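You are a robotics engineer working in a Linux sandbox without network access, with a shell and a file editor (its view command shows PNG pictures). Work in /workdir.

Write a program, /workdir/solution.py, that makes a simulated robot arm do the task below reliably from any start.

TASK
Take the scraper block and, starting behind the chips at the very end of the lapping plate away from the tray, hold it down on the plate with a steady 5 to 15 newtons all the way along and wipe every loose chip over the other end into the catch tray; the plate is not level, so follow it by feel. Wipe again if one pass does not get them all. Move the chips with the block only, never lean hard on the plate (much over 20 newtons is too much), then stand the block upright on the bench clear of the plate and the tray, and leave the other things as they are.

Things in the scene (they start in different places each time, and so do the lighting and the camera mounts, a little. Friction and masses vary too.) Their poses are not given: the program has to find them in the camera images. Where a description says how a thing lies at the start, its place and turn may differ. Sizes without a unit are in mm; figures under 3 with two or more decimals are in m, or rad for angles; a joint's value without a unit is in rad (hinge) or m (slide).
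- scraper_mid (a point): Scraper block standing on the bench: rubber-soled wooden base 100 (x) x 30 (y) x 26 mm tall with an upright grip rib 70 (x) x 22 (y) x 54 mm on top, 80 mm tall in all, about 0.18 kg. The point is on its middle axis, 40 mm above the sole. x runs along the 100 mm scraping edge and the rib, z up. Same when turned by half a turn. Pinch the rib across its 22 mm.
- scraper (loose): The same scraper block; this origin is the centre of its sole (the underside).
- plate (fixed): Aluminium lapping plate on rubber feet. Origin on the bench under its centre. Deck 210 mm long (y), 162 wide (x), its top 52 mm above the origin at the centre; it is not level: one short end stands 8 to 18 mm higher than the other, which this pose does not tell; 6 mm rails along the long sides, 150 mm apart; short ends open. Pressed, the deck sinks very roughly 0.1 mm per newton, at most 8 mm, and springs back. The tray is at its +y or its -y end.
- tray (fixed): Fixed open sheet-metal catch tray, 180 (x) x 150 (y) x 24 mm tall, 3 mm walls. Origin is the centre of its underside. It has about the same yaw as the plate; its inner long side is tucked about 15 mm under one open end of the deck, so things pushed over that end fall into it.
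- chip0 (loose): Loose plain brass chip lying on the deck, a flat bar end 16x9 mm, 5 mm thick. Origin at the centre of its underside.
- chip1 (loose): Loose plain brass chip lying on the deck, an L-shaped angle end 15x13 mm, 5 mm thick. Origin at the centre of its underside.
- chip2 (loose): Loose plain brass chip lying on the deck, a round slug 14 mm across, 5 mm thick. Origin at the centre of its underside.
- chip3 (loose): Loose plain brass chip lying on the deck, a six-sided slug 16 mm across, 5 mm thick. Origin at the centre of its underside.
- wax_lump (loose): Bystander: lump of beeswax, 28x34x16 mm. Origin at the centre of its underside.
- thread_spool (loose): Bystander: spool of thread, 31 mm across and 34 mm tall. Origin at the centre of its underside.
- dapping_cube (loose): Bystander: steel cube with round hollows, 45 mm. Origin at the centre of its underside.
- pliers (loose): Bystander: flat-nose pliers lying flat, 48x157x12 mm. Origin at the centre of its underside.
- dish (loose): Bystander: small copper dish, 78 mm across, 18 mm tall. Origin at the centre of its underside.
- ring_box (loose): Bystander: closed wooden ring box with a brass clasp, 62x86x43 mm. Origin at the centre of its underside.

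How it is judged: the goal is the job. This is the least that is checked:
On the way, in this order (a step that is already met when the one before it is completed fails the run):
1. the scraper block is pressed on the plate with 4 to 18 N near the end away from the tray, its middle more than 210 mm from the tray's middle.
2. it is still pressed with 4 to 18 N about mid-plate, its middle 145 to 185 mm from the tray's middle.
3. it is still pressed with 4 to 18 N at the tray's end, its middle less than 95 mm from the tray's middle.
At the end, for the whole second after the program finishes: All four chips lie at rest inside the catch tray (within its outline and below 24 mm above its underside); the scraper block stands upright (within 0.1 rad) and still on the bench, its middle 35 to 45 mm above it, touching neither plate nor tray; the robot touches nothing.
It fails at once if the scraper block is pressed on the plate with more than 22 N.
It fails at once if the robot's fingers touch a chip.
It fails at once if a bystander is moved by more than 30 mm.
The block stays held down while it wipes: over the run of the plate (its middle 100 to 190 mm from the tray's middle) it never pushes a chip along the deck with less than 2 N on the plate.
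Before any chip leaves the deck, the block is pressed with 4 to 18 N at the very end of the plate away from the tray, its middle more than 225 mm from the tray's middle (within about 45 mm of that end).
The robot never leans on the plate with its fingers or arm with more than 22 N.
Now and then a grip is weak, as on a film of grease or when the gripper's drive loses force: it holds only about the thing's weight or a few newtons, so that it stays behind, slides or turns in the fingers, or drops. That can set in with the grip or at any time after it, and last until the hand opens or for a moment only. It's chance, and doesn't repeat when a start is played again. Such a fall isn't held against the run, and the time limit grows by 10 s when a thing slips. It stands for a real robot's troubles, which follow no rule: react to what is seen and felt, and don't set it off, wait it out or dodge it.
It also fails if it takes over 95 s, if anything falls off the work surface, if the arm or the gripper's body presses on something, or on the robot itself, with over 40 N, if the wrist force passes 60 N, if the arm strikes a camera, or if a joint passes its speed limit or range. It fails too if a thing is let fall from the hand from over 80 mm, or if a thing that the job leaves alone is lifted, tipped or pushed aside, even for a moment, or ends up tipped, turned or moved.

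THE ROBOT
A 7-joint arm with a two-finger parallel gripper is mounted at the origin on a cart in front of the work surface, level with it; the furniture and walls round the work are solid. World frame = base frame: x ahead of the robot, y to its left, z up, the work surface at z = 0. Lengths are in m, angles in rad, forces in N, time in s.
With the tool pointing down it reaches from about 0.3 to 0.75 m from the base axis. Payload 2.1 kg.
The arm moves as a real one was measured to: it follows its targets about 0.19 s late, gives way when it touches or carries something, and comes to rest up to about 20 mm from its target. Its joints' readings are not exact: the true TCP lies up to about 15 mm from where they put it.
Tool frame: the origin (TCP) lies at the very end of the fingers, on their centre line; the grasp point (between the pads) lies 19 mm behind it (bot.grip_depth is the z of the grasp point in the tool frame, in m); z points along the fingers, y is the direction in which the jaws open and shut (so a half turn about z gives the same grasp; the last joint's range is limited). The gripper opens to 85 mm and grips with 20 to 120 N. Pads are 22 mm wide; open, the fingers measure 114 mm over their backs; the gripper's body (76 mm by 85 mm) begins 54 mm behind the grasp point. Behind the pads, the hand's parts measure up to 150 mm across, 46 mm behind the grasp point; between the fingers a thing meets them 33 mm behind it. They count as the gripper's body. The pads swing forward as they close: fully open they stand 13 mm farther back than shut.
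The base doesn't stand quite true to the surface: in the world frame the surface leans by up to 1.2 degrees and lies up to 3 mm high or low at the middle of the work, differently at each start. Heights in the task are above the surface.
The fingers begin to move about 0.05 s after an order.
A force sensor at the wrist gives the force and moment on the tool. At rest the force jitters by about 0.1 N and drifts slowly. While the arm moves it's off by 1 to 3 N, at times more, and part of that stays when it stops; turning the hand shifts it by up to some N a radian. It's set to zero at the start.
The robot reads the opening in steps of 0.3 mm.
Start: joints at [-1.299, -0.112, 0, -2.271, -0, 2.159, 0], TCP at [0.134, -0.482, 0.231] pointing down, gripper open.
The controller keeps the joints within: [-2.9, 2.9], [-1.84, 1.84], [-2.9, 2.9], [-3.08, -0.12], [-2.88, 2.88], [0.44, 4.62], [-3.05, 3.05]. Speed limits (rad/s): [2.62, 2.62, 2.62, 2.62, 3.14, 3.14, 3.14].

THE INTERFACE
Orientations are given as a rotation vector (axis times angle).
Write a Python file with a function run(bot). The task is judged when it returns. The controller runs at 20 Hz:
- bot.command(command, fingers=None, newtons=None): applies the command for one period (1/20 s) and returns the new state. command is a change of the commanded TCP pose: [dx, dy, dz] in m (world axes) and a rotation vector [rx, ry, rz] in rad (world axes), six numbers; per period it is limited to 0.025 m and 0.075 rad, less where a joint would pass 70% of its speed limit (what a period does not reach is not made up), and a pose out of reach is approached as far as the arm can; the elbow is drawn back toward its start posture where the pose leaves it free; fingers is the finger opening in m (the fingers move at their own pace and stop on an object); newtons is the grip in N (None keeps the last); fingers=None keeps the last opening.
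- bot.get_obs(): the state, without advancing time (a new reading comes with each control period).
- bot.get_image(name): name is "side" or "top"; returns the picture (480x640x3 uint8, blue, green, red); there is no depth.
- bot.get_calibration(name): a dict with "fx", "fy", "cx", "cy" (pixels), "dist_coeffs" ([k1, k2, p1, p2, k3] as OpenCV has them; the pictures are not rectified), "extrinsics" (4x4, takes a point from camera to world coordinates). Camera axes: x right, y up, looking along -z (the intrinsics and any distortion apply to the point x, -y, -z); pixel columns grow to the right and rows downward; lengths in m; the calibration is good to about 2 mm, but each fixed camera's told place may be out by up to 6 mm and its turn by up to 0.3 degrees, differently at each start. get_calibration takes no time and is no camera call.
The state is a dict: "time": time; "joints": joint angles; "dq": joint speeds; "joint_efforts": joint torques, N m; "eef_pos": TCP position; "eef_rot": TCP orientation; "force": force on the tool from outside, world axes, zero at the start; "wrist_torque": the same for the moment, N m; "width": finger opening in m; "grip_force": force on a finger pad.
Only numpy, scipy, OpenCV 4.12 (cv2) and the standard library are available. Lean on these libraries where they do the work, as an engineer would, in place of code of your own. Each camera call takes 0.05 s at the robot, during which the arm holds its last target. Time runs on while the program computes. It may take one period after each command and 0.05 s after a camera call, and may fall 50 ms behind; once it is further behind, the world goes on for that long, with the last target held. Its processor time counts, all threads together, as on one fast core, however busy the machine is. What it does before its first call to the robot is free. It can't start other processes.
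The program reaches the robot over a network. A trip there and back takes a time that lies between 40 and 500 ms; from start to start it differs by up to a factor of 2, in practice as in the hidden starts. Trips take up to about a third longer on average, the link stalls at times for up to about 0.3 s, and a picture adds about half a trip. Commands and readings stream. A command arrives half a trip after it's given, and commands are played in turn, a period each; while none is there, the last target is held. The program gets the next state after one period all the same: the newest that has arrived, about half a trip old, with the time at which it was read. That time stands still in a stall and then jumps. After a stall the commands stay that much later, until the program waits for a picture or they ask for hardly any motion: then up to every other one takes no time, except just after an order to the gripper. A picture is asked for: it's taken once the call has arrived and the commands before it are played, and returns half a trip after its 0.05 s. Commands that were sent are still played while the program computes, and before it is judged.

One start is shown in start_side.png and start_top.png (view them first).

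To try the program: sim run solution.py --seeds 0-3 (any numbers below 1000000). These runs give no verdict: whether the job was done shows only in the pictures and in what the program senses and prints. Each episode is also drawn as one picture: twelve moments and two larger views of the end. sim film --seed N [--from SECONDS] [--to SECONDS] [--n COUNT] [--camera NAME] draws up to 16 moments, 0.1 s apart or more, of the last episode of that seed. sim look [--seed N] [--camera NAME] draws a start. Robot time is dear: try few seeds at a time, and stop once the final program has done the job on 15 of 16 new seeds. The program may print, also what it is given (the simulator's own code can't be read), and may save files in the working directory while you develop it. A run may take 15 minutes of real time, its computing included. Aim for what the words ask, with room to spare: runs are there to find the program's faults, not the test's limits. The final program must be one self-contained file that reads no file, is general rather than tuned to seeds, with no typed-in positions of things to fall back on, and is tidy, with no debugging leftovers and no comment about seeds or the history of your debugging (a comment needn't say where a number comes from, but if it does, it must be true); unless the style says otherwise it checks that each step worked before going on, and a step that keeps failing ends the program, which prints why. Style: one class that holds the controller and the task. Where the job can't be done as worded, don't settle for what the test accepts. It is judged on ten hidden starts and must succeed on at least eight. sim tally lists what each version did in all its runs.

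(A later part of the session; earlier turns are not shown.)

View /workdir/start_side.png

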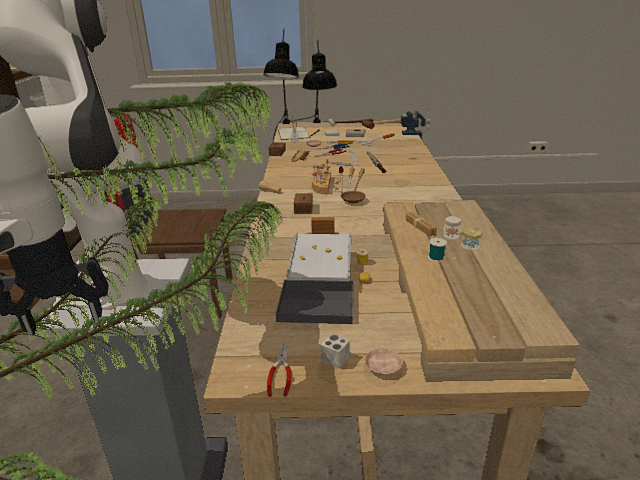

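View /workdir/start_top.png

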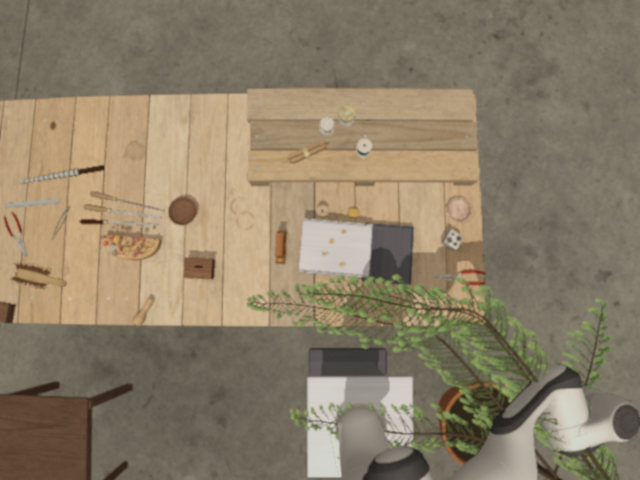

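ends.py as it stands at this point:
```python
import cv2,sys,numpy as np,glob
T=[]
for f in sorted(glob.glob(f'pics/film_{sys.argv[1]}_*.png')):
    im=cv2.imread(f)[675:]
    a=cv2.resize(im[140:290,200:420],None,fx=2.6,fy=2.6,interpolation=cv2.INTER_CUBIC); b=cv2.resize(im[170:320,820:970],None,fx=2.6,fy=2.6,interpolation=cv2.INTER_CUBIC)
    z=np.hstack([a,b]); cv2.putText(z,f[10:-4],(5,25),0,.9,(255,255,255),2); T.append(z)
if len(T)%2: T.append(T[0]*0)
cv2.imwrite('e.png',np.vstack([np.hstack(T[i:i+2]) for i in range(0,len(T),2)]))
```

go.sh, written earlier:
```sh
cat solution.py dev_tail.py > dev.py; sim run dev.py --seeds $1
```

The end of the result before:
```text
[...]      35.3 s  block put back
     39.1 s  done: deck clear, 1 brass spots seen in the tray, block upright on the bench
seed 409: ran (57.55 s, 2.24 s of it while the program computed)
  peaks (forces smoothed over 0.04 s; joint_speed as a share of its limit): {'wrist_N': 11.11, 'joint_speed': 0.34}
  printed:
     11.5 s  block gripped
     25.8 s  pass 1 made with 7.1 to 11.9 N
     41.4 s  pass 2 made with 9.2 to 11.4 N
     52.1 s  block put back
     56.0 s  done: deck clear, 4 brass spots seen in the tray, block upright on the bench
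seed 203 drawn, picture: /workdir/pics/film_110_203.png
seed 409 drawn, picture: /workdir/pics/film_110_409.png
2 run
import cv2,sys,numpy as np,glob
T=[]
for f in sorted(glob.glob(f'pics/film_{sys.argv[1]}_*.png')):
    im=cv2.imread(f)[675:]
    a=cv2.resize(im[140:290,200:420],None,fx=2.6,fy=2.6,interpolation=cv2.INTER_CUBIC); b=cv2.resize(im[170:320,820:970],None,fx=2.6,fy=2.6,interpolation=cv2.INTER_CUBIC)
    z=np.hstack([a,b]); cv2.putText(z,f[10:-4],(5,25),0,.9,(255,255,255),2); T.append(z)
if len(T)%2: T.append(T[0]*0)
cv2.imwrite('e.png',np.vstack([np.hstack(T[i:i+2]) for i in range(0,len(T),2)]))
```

```bash
cd /workdir && python3 ends.py 110
```

View /workdir/e.png

View /workdir/pics/film_110_203.png

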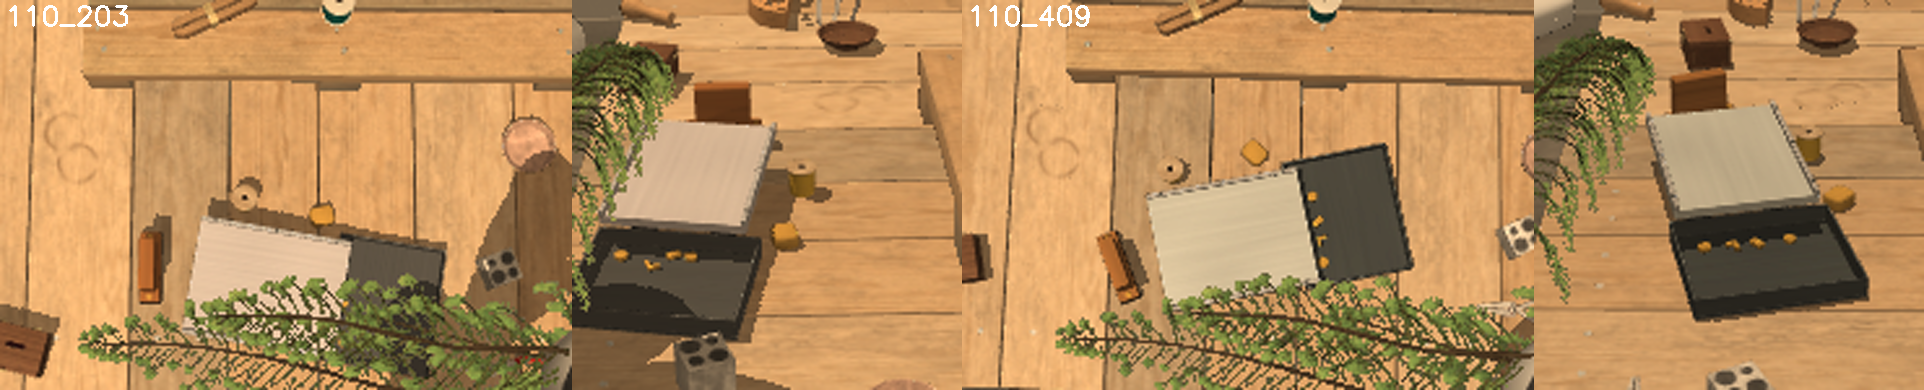

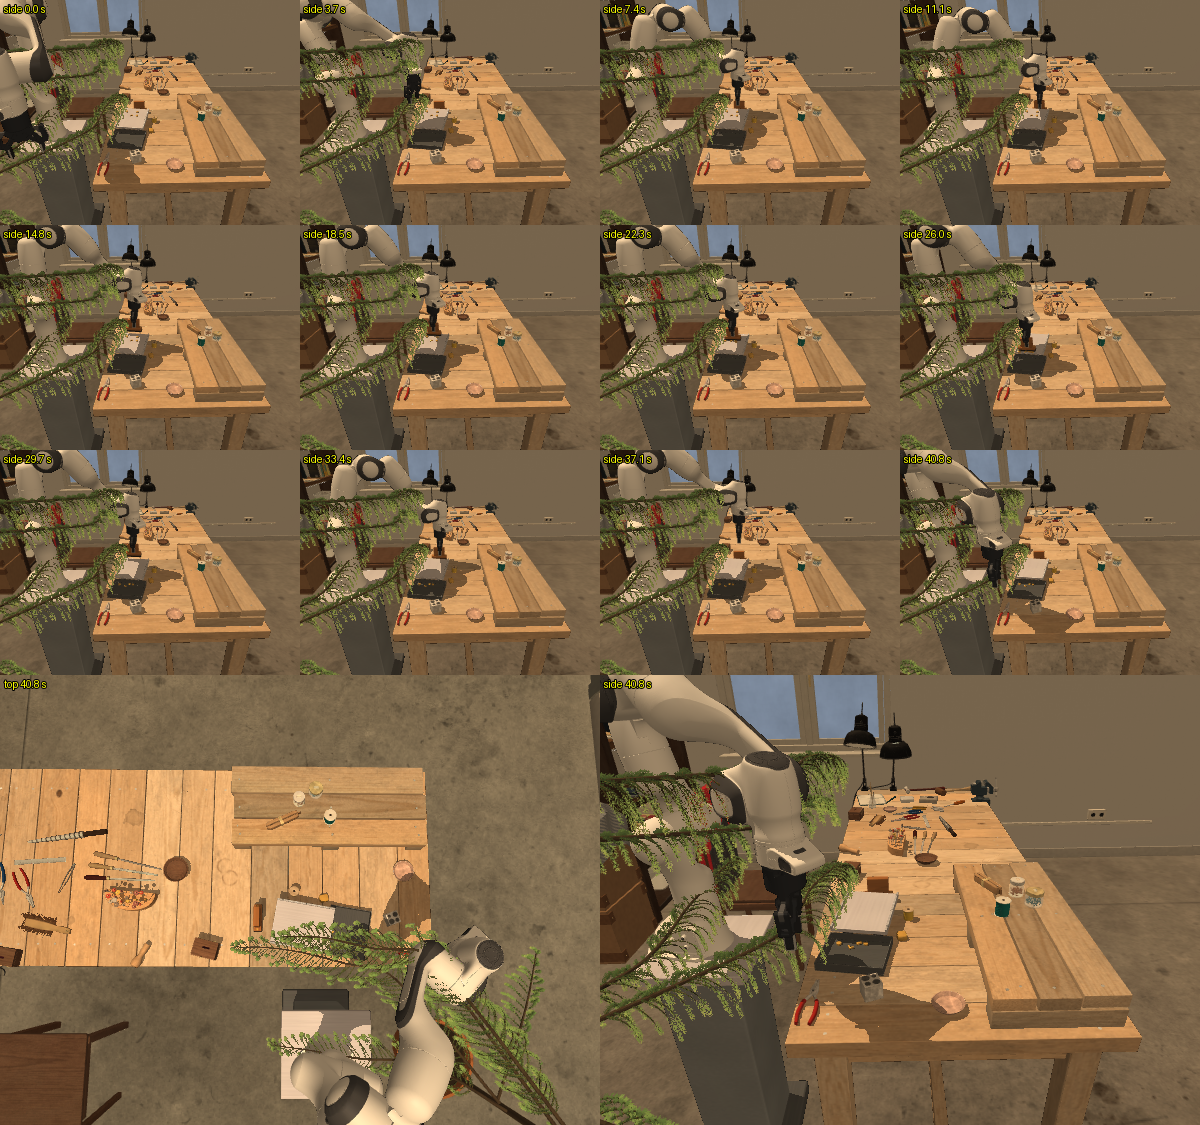

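```bash
cd /workdir && md5sum solution.py && sim run solution.py --seeds 500-503 2>&1 | tee r1.txt; n=$(grep -o 'film_[0-9]*' r1.txt | head -1 | cut -c6-); python3 ends.py $n
```

View /workdir/e.png

```text
0f3fb642f466949b291175d71ddacc7a  solution.py
seed 500: ran (67.97 s, 2.73 s of it while the program computed)
  peaks (forces smoothed over 0.04 s; joint_speed as a share of its limit): {'wrist_N': 11.21, 'joint_speed': 0.25}
  printed:
     10.2 s  block gripped
     10.3 s  the fingers have lost their force; letting go
     16.2 s  block gripped
     16.3 s  the fingers have lost their force; letting go
     22.8 s  block gripped
     37.6 s  pass 1 made with 9.4 to 11.3 N
     54.2 s  pass 2 made with 9.4 to 11.2 N
     63.2 s  block put back
     66.2 s  done: deck clear, 1 brass spots seen in the tray, block upright on the bench
seed 501: ran (61.23 s, 3.07 s of it while the program computed)
  peaks (forces smoothed over 0.04 s; joint_speed as a share of its limit): {'wrist_N': 10.94, 'joint_speed': 0.31}
  printed:
     11.7 s  block gripped
     27.4 s  pass 1 made with 7.7 to 11.7 N
     45.4 s  pass 2 made with 8.9 to 11.5 N
     56.1 s  block put back
     59.6 s  done: deck clear, 3 brass spots seen in the tray, block upright on the bench
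seed 502: ran (55.98 s, 2.55 s of it while the program computed)
  peaks (forces smoothed over 0.04 s; joint_speed as a share of its limit): {'wrist_N': 11.23, 'joint_speed': 0.31}
  printed:
     11.8 s  block gripped
     26.5 s  pass 1 made with 6.8 to 12.5 N
     42.4 s  pass 2 made with 7.1 to 12.3 N
     51.0 s  block put back
     54.5 s  done: deck clear, 2 brass spots seen in the tray, block upright on the bench
seed 503: ran (67.51 s, 2.49 s of it while the program computed)
  peaks (forces smoothed over 0.04 s; joint_speed as a share of its limit): {'wrist_N': 13.64, 'joint_speed': 0.2}
  printed:
     11.4 s  block gripped
     12.1 s  the fingers have lost their force; letting go
     21.1 s  block gripped
     38.0 s  pass 1 made with 8.8 to 13.0 N
     55.2 s  pass 2 made with 9.4 to 11.1 N
     63.3 s  block put back
     65.9 s  done: deck clear, 3 brass spots seen in the tray, block upright on the bench
seed 500 drawn, picture: /workdir/pics/film_114_500.png
seed 501 drawn, picture: /workdir/pics/film_114_501.png
seed 502 drawn, picture: /workdir/pics/film_114_502.png
seed 503 drawn, picture: /workdir/pics/film_114_503.png
4 run
```

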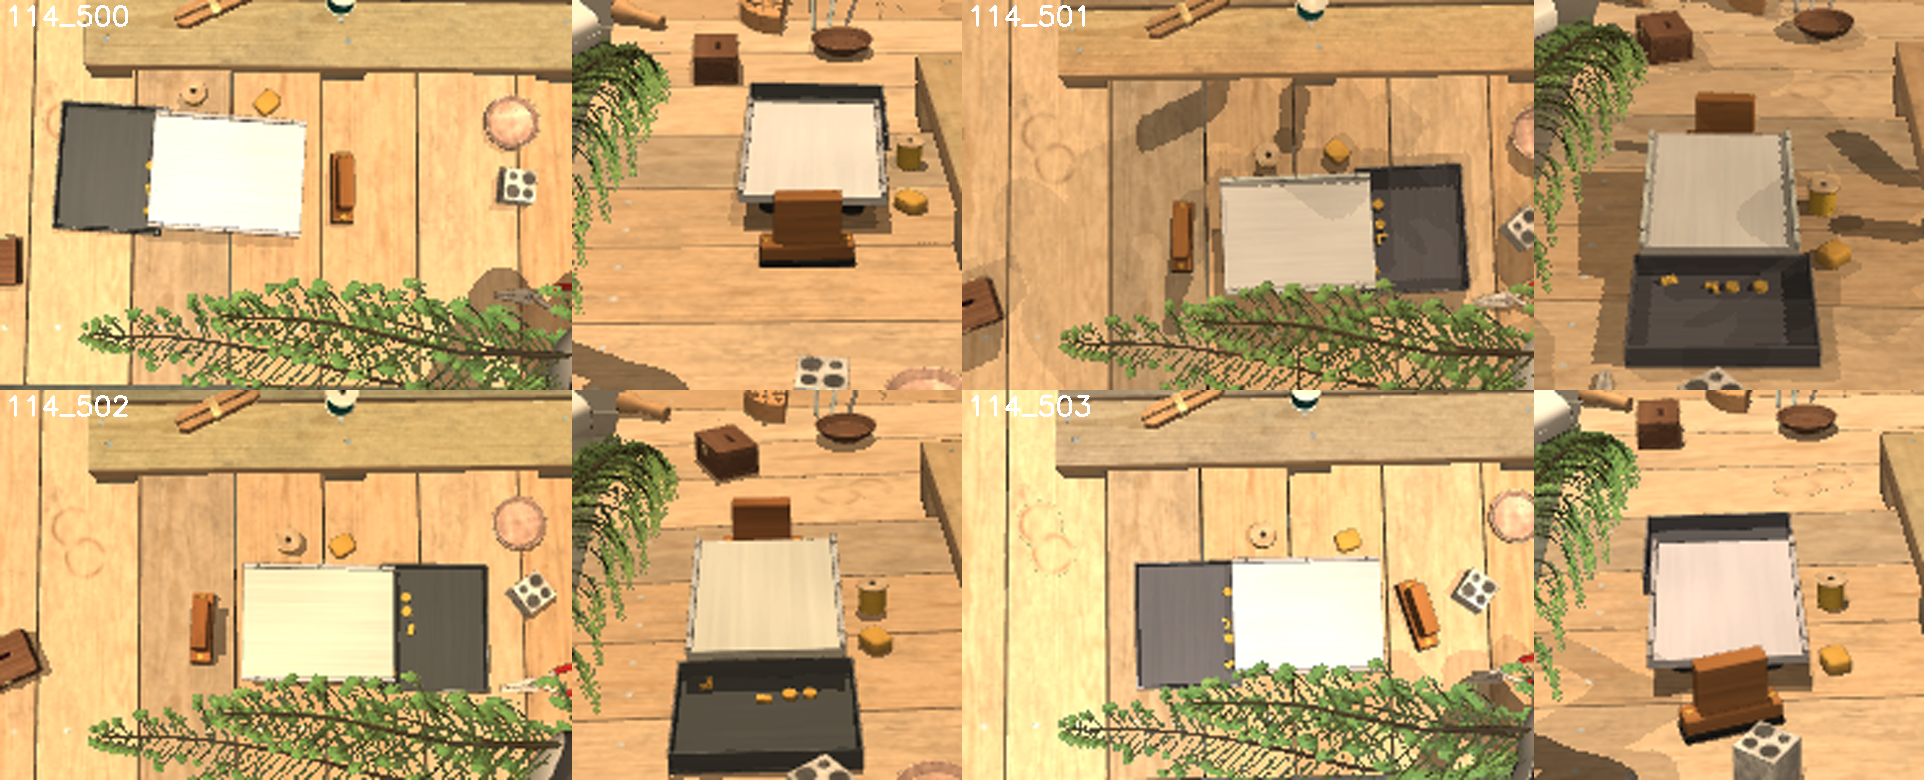

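```bash
cd /workdir && python3 -c "
import cv2
im=cv2.imread('pics/film_114_500.png')[675:]
cv2.imwrite('z.png',cv2.resize(im[170:240,215:325],None,fx=10,fy=10,interpolation=cv2.INTER_CUBIC))"; sim run solution.py --seeds 504-507 2>&1 | tee r2.txt; n=$(grep -o 'film_[0-9]*' r2.txt | head -1 | cut -c6-); python3 ends.py $n
```

View /workdir/z.png

View /workdir/e.png

```text
seed 504: ran (54.26 s, 2.27 s of it while the program computed)
  peaks (forces smoothed over 0.04 s; joint_speed as a share of its limit): {'wrist_N': 12.35, 'joint_speed': 0.28}
  printed:
     10.3 s  block gripped
     25.4 s  pass 1 made with 8.9 to 12.2 N
     42.1 s  pass 2 made with 9.6 to 11.8 N
     50.0 s  block put back
     52.7 s  done: deck clear, 3 brass spots seen in the tray, block upright on the bench
seed 505: ran (55.99 s, 2.02 s of it while the program computed)
  peaks (forces smoothed over 0.04 s; joint_speed as a share of its limit): {'wrist_N': 12.1, 'joint_speed': 0.27}
  printed:
     11.5 s  block gripped
     26.6 s  pass 1 made with 9.0 to 13.0 N
     42.8 s  pass 2 made with 9.1 to 11.3 N
     51.2 s  block put back
     54.5 s  done: deck clear, 1 brass spots seen in the tray, block upright on the bench
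seed 506: ran (71.75 s, 2.58 s of it while the program computed)
  peaks (forces smoothed over 0.04 s; joint_speed as a share of its limit): {'wrist_N': 12.68, 'joint_speed': 0.35}
  printed:
     11.0 s  block gripped
     11.1 s  the fingers have lost their force; letting go
     17.1 s  block gripped
     17.2 s  the fingers have lost their force; letting go
     23.9 s  block gripped
     39.6 s  pass 1 made with 8.8 to 13.8 N
     56.6 s  pass 2 made with 9.6 to 13.4 N
     66.2 s  block put back
     70.2 s  done: deck clear, 3 brass spots seen in the tray, block upright on the bench
seed 507: ran (63.97 s, 3.19 s of it while the program computed)
  peaks (forces smoothed over 0.04 s; joint_speed as a share of its limit): {'wrist_N': 11.42, 'joint_speed': 0.33}
  printed:
     12.0 s  block gripped
     12.1 s  the fingers have lost their force; letting go
     18.3 s  block gripped
     33.2 s  pass 1 made with 6.9 to 13.0 N
     49.5 s  pass 2 made with 8.9 to 12.4 N
     58.5 s  block put back
     62.3 s  done: deck clear, 4 brass spots seen in the tray, block upright on the bench
seed 504 drawn, picture: /workdir/pics/film_118_504.png
seed 505 drawn, picture: /workdir/pics/film_118_505.png
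seed 506 drawn, picture: /workdir/pics/film_118_506.png
seed 507 drawn, picture: /workdir/pics/film_118_507.png
4 run
```

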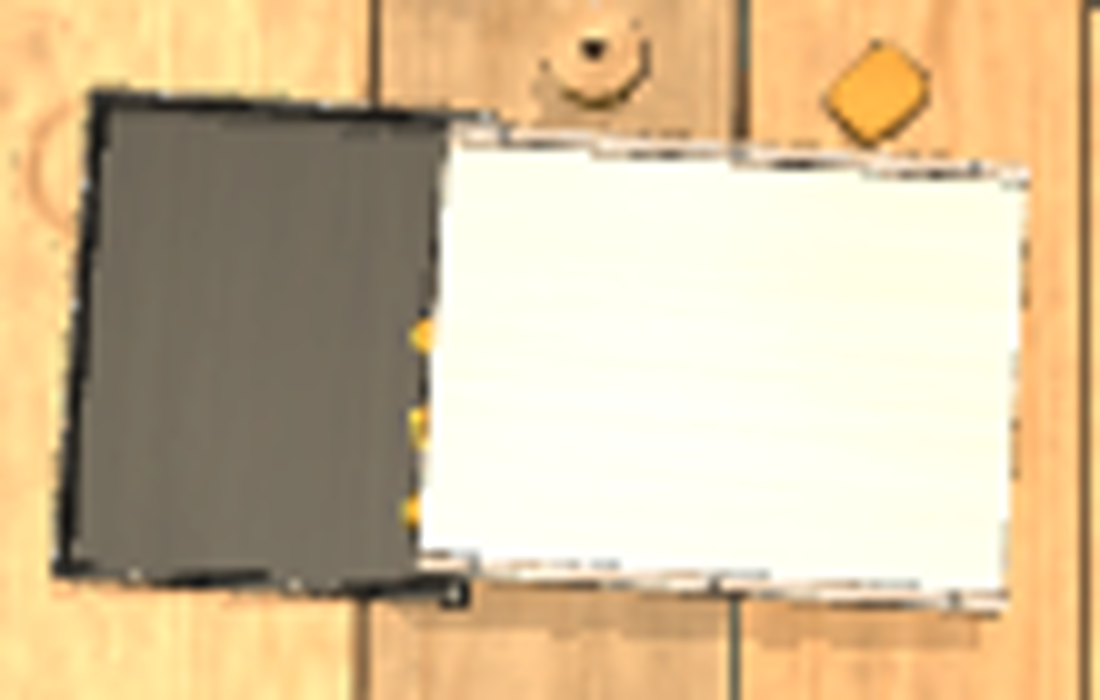

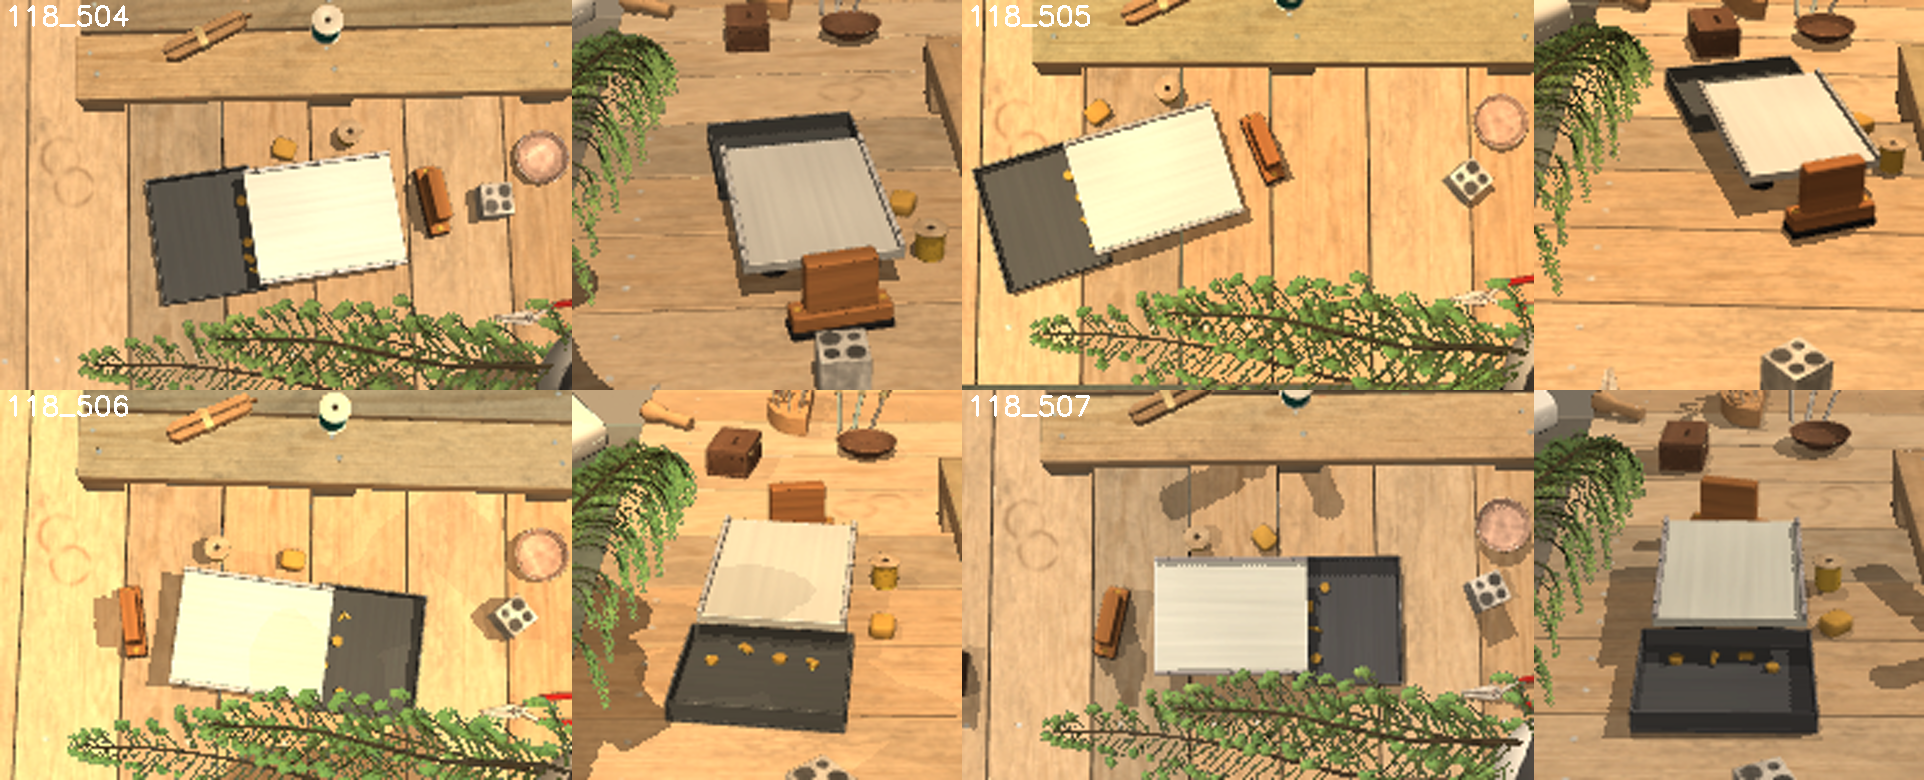

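```bash
cd /workdir && cat dev_tail.py go.sh; python3 - <<'E'
import pickle,glob,numpy as np
for f in sorted(glob.glob('logs/*.pkl')):
    D=pickle.load(open(f,'rb')); L=D['L']; g=np.array([o['grip_force'] for o in L]); t=np.array([o['time'] for o in L])
    i=0
    while i<len(g):
        if g[i]>45 and g[max(i-8,0):i].max()<=45:
            print(f[5:-4],'%.1f'%t[i],' '.join('%.0f'%x for x in g[i-2:i+26])); i+=20
        i+=1
E
```

```text


import pickle, os
class Dev(ChipWiper):
    def __init__(s,bot):
        s.inj=None;s.L=[];s.I=[];s.F=[]; super().__init__(bot)
    def step(s,*a,**k):
        import sys
        f=sys._getframe(1); tag=f.f_back.f_code.co_name+'/'+f.f_code.co_name
        if INJECT and not s.inj and s.holding and INJECT[0](s,tag):
            s.inj=[s.obs['time']]; k=dict(k,fingers=.0235); s.say('  INJECT loosen')
        elif s.inj and len(s.inj)==1:
            if 'fingers' in k: s.inj.append(0)
            elif s.obs['time']>s.inj[0]+INJECT[1]: s.inj.append(0); k=dict(k,fingers=0)
        super().step(*a,**k)
        s.L.append(dict(s.obs,tag=tag,hand=s.hand(),deck=s.to_deck(s.hand()[:3]),err=s.goal_error(*s.reading()),trim=s.trim.copy(),f=s.force()))
    def picture(s,n):
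        im=super().picture(n); s.I.append((s.obs['time'],n,im.astype(np.uint8))); return im
    def fit_block(s,wood,guess,spread):
        p,q=super().fit_block(wood,guess,spread)
        s.F.append((len(s.I)-1,p,q))
        if VERB: s.say('  fit %s lean=%.2f d=%s deck=%s q=%.2f off=%s'%(list(wood),p[4],np.round((p-guess)*1e3,1),np.round(s.to_deck(p[:3])*1e3,1),q,np.round(s.offset*1e3,1)))
        return p,q
    def find_fingers(s,*a):
        x=super().find_fingers(*a)
        if VERB: s.say('  finger %.0f'%(x*1e3))
        return x
    def find_chips(s,*a):
        c=super().find_chips(*a)
        if VERB: s.say('  chips n=%d %s'%(len(c),(np.round(c.min(0)*1e3)[:2],np.round(c.max(0)*1e3)[:2]) if len(c) else ''))
        return c
VERB=False
INJECT=None
def run(bot):
    np.set_printoptions(suppress=True,linewidth=200)
    w=Dev(bot)
    try: w.run()
    except (Failed,BadGrip) as r: w.say(f'stopped: {r}')
    finally:
        key='%d'%(w.calibration['top']['extrinsics'][0][3]*1e6)
        g=[(round(o['time'],1),round(o['grip_force'])) for o in w.L if o['tag'].split('/')[0] in('lift','land','stroke','go_to_far_end','work','wipe') and 'grip' not in o['tag'] and o['grip_force']<70]
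        if g: print('weak',g[0],g[-1],len(g))
        print('offset',np.round(w.offset*1e3),'minq %.2f'%min(q for _,_,q in w.F))
        print('log',key,'tray',w.to_tray,np.round(w.plate,3))
        pickle.dump(dict(L=w.L,I=w.I,F=w.F,cal=w.calibration,shift=w.camera_shift,plate=w.plate,to=w.to_tray,home=w.home),open(f'logs/{key}.pkl','wb'))
cat solution.py dev_tail.py > dev.py; sim run dev.py --seeds $1
310974 11.3 0 1 78 78 78 78 78 78 78 78 78 78 78 78 78 78 78 78 78 78 78 78 78 78 78 78 78 78
325908 9.1 0 0 78 78 78 78 78 78 78 78 78 78 78 78 78 78 78 78 78 78 78 78 78 78 78 78 78 78
330991 8.9 0 0 78 78 78 78 79 38 25 23 23 23 23 23 23 23 80 80 80 80 80 80 80 80 80 80 80 80
330991 18.9 0 0 47 78 78 78 78 78 78 78 78 78 78 78 78 78 78 78 78 78 78 78 78 78 78 78 78 78
337440 9.3 0 1 78 78 78 79 79 14 8 7 7 7 7 7 7 7 7 6 5 4 4 6 6 6 6 0 0 0
337440 18.1 0 0 78 78 78 78 78 78 78 78 78 78 78 78 78 78 78 78 78 78 78 78 78 78 78 78 78 78
341040 10.1 0 1 78 78 78 78 78 78 78 78 78 78 78 78 78 78 78 78 78 78 78 78 78 78 78 78 78 78
346510 10.1 0 0 78 78 78 78 78 78 78 78 78 78 78 78 78 78 78 78 78 78 78 78 78 78 78 78 78 78
346510 27.1 2 2 79 78 78 78 78 78 78 78 78 78 78 78 78 78 78 78 78 78 78 78 78 78 78 78 78 78
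347268 10.1 0 0 47 78 78 78 78 78 78 78 78 78 78 78 79 79 79 62 54 53 53 53 53 53 53 53 53 53
355362 10.8 0 3 78 78 79 78 78 78 78 78 78 78 78 78 78 78 78 78 78 78 78 78 78 78 78 78 78 78
355362 27.3 0 0 90 90 90 90 90 90 90 90 90 90 90 90 90 90 90 90 90 90 90 90 90 90 90 90 90 90
355362 45.1 0 3 78 78 79 78 78 78 78 78 78 78 78 78 78 78 78 78 78 78 78 78 78 78 78 78 78 78
366873 10.2 0 1 78 79 78 78 78 78 78 78 78 78 78 78 78 78 78 78 78 78 78 78 78 78 78 78 78 78
366873 30.2 0 2 78 78 78 78 78 78 78 78 78 78 78 78 78 78 78 78 78 78 78 78 78 78 78 78 78 78
370709 9.4 0 0 78 78 78 78 78 78 78 78 78 78 78 78 78 78 78 78 78 78 78 78 78 78 78 78 78 78
370709 35.1 2 40 93 93 93 93 93 93 93 93 93 93 93 93 93 93 93 93 93 93 93 93 93 93 93 93 93 93
370709 50.1 0 1 78 78 78 78 78 78 78 78 78 78 78 78 78 78 78 78 78 78 78 78 78 78 78 78 78 78
380394 9.3 0 0 78 78 78 78 78 78 78 78 78 78 78 78 78 78 78 78 78 78 78 78 78 78 78 78 78 78
385604 10.4 0 1 79 78 78 78 78 78 78 78 78 78 78 78 78 78 78 78 78 78 78 78 78 78 78 78 78 78
```

```bash
cd /workdir && sim run solution.py --seeds 508-511 2>&1 | tee r3.txt; n=$(grep -o 'film_[0-9]*' r3.txt | head -1 | cut -c6-); python3 ends.py $n
```

View /workdir/e.png

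```text
seed 508: ran (54.32 s, 2.35 s of it while the program computed)
  peaks (forces smoothed over 0.04 s; joint_speed as a share of its limit): {'wrist_N': 12.83, 'joint_speed': 0.41}
  printed:
      9.9 s  block gripped
     24.3 s  pass 1 made with 8.0 to 11.8 N
     41.1 s  pass 2 made with 7.3 to 11.9 N
     50.0 s  block put back
     52.8 s  done: deck clear, 1 brass spots seen in the tray, block upright on the bench
seed 509: ran (41.28 s, 2.44 s of it while the program computed)
  peaks (forces smoothed over 0.04 s; joint_speed as a share of its limit): {'wrist_N': 12.23, 'joint_speed': 0.38}
  printed:
     11.5 s  block gripped
     26.6 s  pass 1 made with 8.4 to 13.0 N
     35.6 s  block put back
     39.6 s  done: deck clear, 2 brass spots seen in the tray, block upright on the bench
seed 510: ran (54.48 s, 2.24 s of it while the program computed)
  peaks (forces smoothed over 0.04 s; joint_speed as a share of its limit): {'wrist_N': 13.99, 'joint_speed': 0.2}
  printed:
     10.5 s  block gripped
     25.2 s  pass 1 made with 8.4 to 13.2 N
     41.6 s  pass 2 made with 8.7 to 11.2 N
     50.3 s  block put back
     52.9 s  done: deck clear, 2 brass spots seen in the tray, block upright on the bench
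seed 511: ran (59.79 s, 2.2 s of it while the program computed)
  peaks (forces smoothed over 0.04 s; joint_speed as a share of its limit): {'wrist_N': 10.57, 'joint_speed': 0.33}
  printed:
     11.3 s  block gripped
     26.5 s  pass 1 made with 7.9 to 11.4 N
     43.8 s  pass 2 made with 9.1 to 11.4 N
     54.4 s  block put back
     58.2 s  done: deck clear, 4 brass spots seen in the tray, block upright on the bench
seed 508 drawn, picture: /workdir/pics/film_122_508.png
seed 509 drawn, picture: /workdir/pics/film_122_509.png
seed 510 drawn, picture: /workdir/pics/film_122_510.png
seed 511 drawn, picture: /workdir/pics/film_122_511.png
4 run
```

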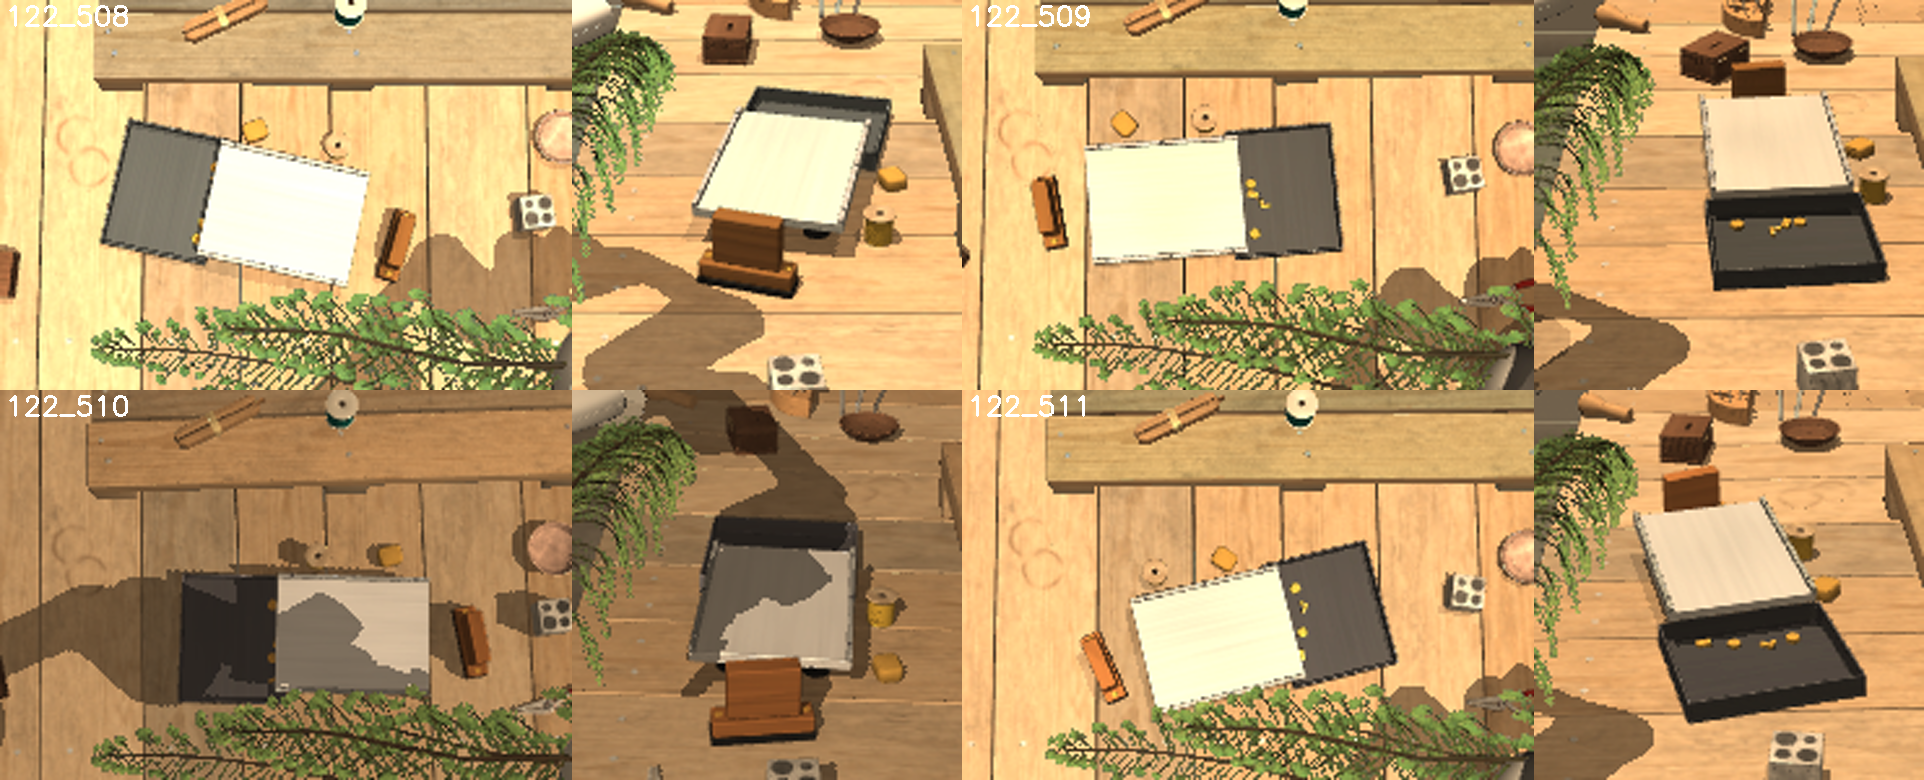

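```bash
cd /workdir && sim run solution.py --seeds 512-515 2>&1 | tee r4.txt; n=$(grep -o 'film_[0-9]*' r4.txt | head -1 | cut -c6-); python3 ends.py $n
```

View /workdir/e.png

```text
seed 512: ran (56.89 s, 2.14 s of it while the program computed)
  peaks (forces smoothed over 0.04 s; joint_speed as a share of its limit): {'wrist_N': 11.24, 'joint_speed': 0.33}
  printed:
     10.0 s  block gripped
     24.9 s  pass 1 made with 9.3 to 11.5 N
     42.9 s  pass 2 made with 9.4 to 11.6 N
     52.3 s  block put back
     55.3 s  done: deck clear, 2 brass spots seen in the tray, block upright on the bench
seed 513: ran (58.25 s, 2.32 s of it while the program computed)
  peaks (forces smoothed over 0.04 s; joint_speed as a share of its limit): {'wrist_N': 11.48, 'joint_speed': 0.25}
  printed:
     10.7 s  block gripped
     26.0 s  pass 1 made with 9.2 to 11.9 N
     44.4 s  pass 2 made with 8.9 to 11.5 N
     53.5 s  block put back
     56.6 s  done: deck clear, 1 brass spots seen in the tray, block upright on the bench
seed 514: ran (42.01 s, 2.12 s of it while the program computed)
  peaks (forces smoothed over 0.04 s; joint_speed as a share of its limit): {'wrist_N': 13.23, 'joint_speed': 0.39}
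  printed:
     11.3 s  block gripped
     26.6 s  pass 1 made with 9.1 to 12.9 N
     36.3 s  block put back
     40.4 s  done: deck clear, 3 brass spots seen in the tray, block upright on the bench
seed 515: ran (58.24 s, 2.49 s of it while the program computed)
  peaks (forces smoothed over 0.04 s; joint_speed as a share of its limit): {'wrist_N': 10.55, 'joint_speed': 0.36}
  printed:
     11.0 s  block gripped
     26.6 s  pass 1 made with 8.9 to 11.4 N
     42.6 s  pass 2 made with 9.3 to 11.0 N
     52.7 s  block put back
     56.7 s  done: deck clear, 4 brass spots seen in the tray, block upright on the bench
seed 512 drawn, picture: /workdir/pics/film_126_512.png
seed 513 drawn, picture: /workdir/pics/film_126_513.png
seed 514 drawn, picture: /workdir/pics/film_126_514.png
seed 515 drawn, picture: /workdir/pics/film_126_515.png
4 run
```

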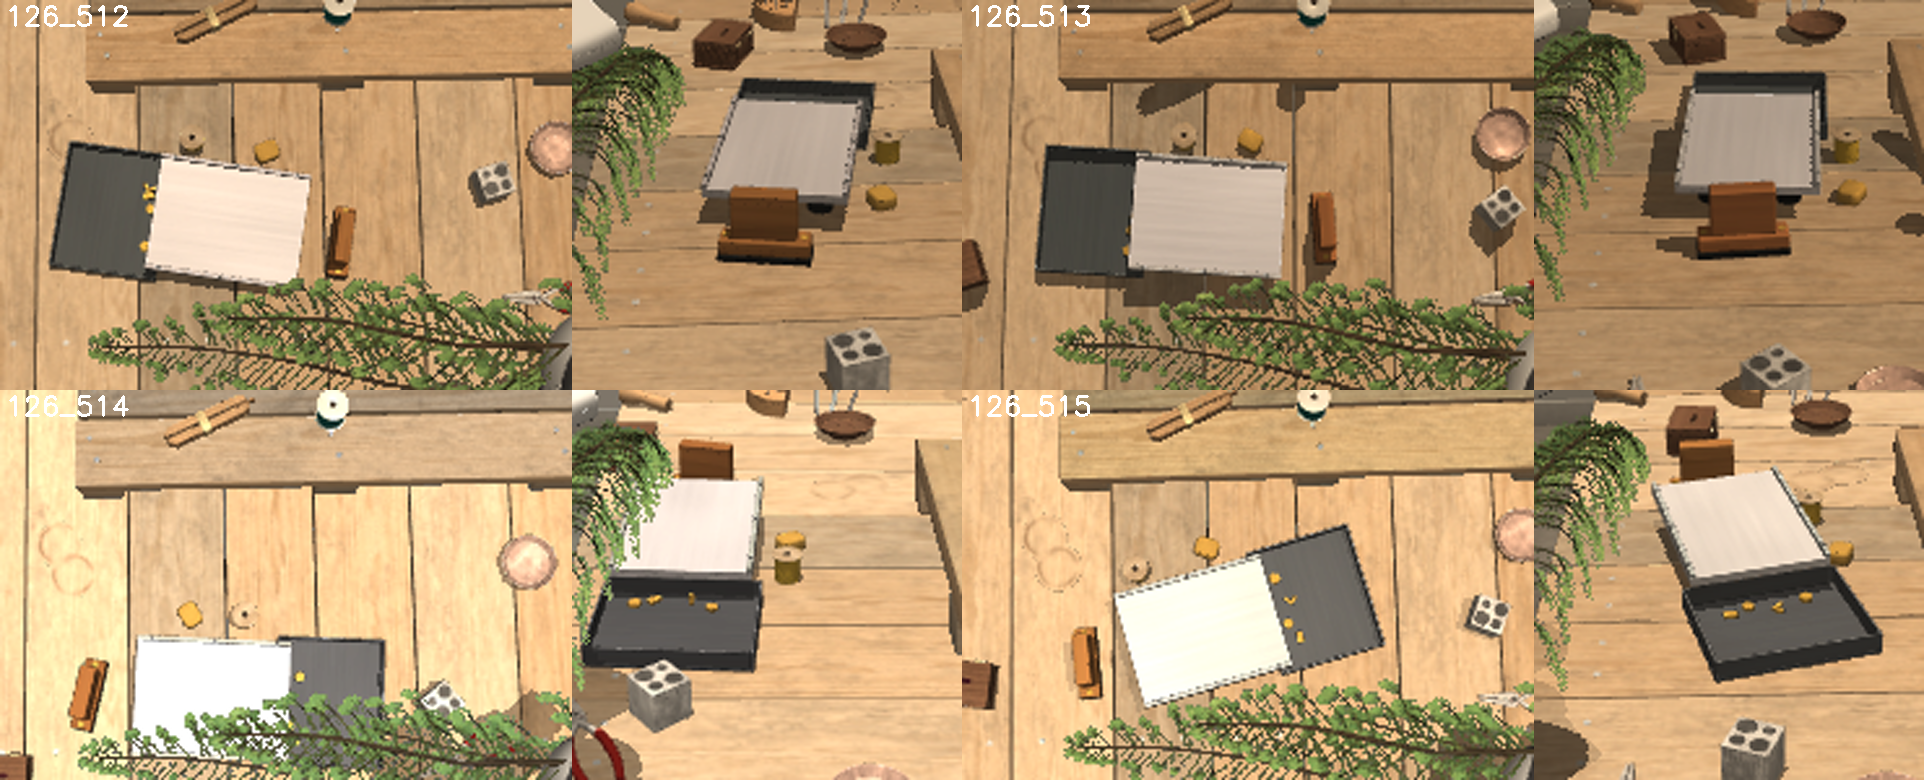

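```bash
cd /workdir && md5sum solution.py; sim tally | tail -15; for s in $(seq 500 515); do sim look --seed $s --camera top; done 2>&1 | tail -3; python3 - <<'E'
import cv2,glob,numpy as np
T=[]
for s in (500,503,504,505,508,510,512,513):
    im=cv2.imread(glob.glob(f'pics/film_*_{s}.png')[0])[675:]
    z=cv2.resize(im[185:255,228:318],None,fx=5.2,fy=5.2,interpolation=cv2.INTER_CUBIC)
    z=(255*(z/255.)**.7).astype(np.uint8); cv2.putText(z,str(s),(5,25),0,.9,(255,0,0),2); T.append(z)
cv2.imwrite('z.png',np.vstack([np.hstack(T[:4]),np.hstack(T[4:])]))
E
ls pics | grep -v film | tail -4
```

View /workdir/z.png

```text
0f3fb642f466949b291175d71ddacc7a  solution.py
versions 1-5: 20 runs
version 6, dev.py: 1 runs, on seeds 5; peak wrist force 21 N, highest fall 32 mm, largest shift of a thing to be left alone 0 mm
version 7, dev.py: 1 runs, on seeds 6; peak wrist force 11 N, highest fall 15 mm, largest shift of a thing to be left alone 0 mm
version 8, dev.py: 1 runs, on seeds 8; peak wrist force 16 N, highest fall 39 mm, largest shift of a thing to be left alone 0 mm
version 9, dev.py: 1 runs, on seeds 9; peak wrist force 42 N, highest fall 45 mm, largest shift of a thing to be left alone 0 mm
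version 10, dev.py: 1 runs, on seeds 10; peak wrist force 7 N, highest fall 32 mm, largest shift of a thing to be left alone 0 mm
version 11, dev.py: 1 runs, on seeds 9; peak wrist force 11 N, highest fall 56 mm, largest shift of a thing to be left alone 14 mm
version 12, dev.py: 1 runs, on seeds 10; peak wrist force 32 N, highest fall 40 mm, largest shift of a thing to be left alone 0 mm
version 13, solution.py: 4 runs, on seeds 100-103; peak wrist force 11 N, highest fall 28 mm, largest shift of a thing to be left alone 0 mm
version 14, dev.py: 2 runs, on seeds 11,101; peak wrist force 12 N, highest fall 37 mm, largest shift of a thing to be left alone 0 mm
version 15, solution.py: 4 runs, on seeds 200-203; peak wrist force 13 N, highest fall 28 mm, largest shift of a thing to be left alone 0 mm
version 16, cap.py: 71 runs, on seeds 203,300-339,400-429; peak wrist force 0 N, highest fall 0 mm, largest shift of a thing to be left alone 0 mm
version 17, solution.py as it stands: 18 runs, on seeds 203,409,500-515; peak wrist force 14 N, highest fall 43 mm, largest shift of a thing to be left alone 0 mm
picture: /workdir/pics/look_20.png
picture: /workdir/pics/look_21.png
picture: /workdir/pics/look_22.png
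look_8.png
look_9.png
part_0_10.png
part_1_9.png
```

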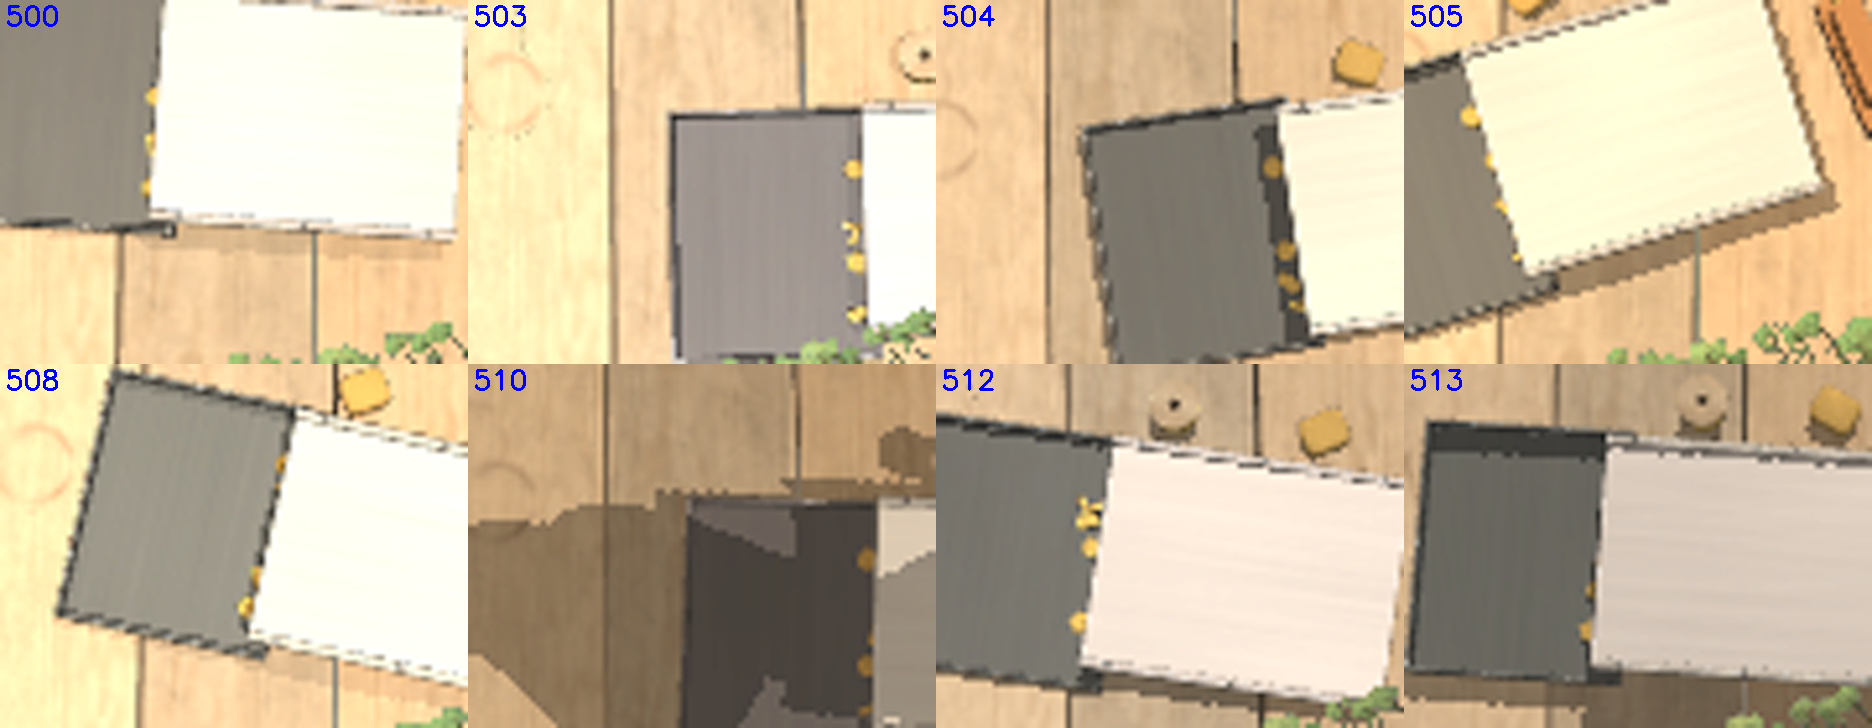

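```bash
cd /workdir && sim tally --help 2>&1 | head -20; sim --help 2>&1 | head -30; ls pics | grep '_9\.png'; sim film --seed 9 --from 10 --to 58 --n 16 --camera side
```

```text
usage: sim tally [-h] [program]

positional arguments:
  program

options:
  -h, --help  show this help message and exit
usage: sim [-h] {run,look,film,tally} ...

positional arguments:
  {run,look,film,tally}

options:
  -h, --help            show this help message and exit
film_24_9.png
film_26_9.png
look_9.png
part_1_9.png
picture: /workdir/pics/part_2_9.png
```

View /workdir/pics/part_2_9.png

```bash
cd /workdir && sim look --seed 9 --camera top; sim look --seed 9 --camera side; python3 - <<'E'
import cv2,glob,numpy as np,pickle
D=pickle.load(open('logs/355362.pkl','rb'))
print([(round(t,1),n) for t,n,_ in D['I']])
T=[im[160:330,150:440] for t,n,im in D['I'] if n=='top']
cv2.imwrite('z.png',cv2.resize(np.hstack(T),None,fx=2,fy=2,interpolation=cv2.INTER_CUBIC))
E
```

View /workdir/z.png

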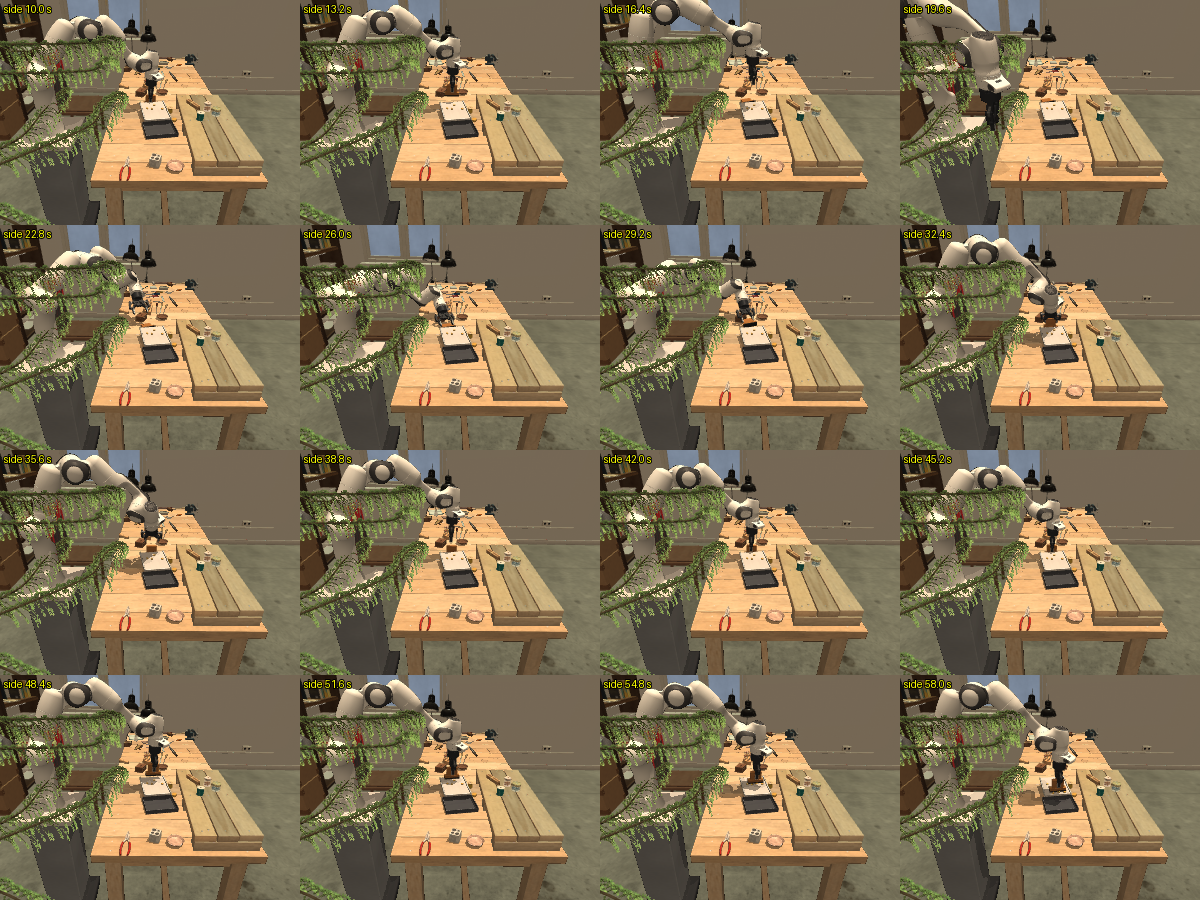

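```text
picture: /workdir/pics/look_23.png
picture: /workdir/pics/look_24.png
[(0.1, 'top'), (0.2, 'side'), (7.7, 'side'), (12.6, 'side'), (18.4, 'top'), (18.5, 'side'), (41.9, 'side'), (46.9, 'side'), (49.0, 'side'), (52.0, 'side'), (60.5, 'side'), (63.0, 'side'), (64.7, 'side'), (67.8, 'side'), (76.6, 'side'), (79.0, 'side'), (80.5, 'side'), (88.2, 'top'), (88.3, 'side')]
```

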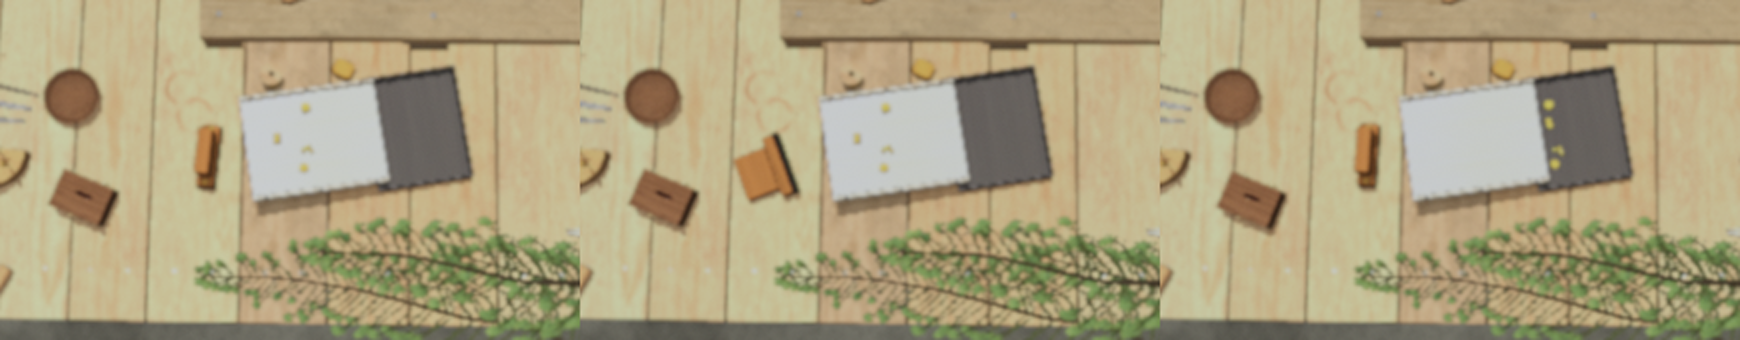

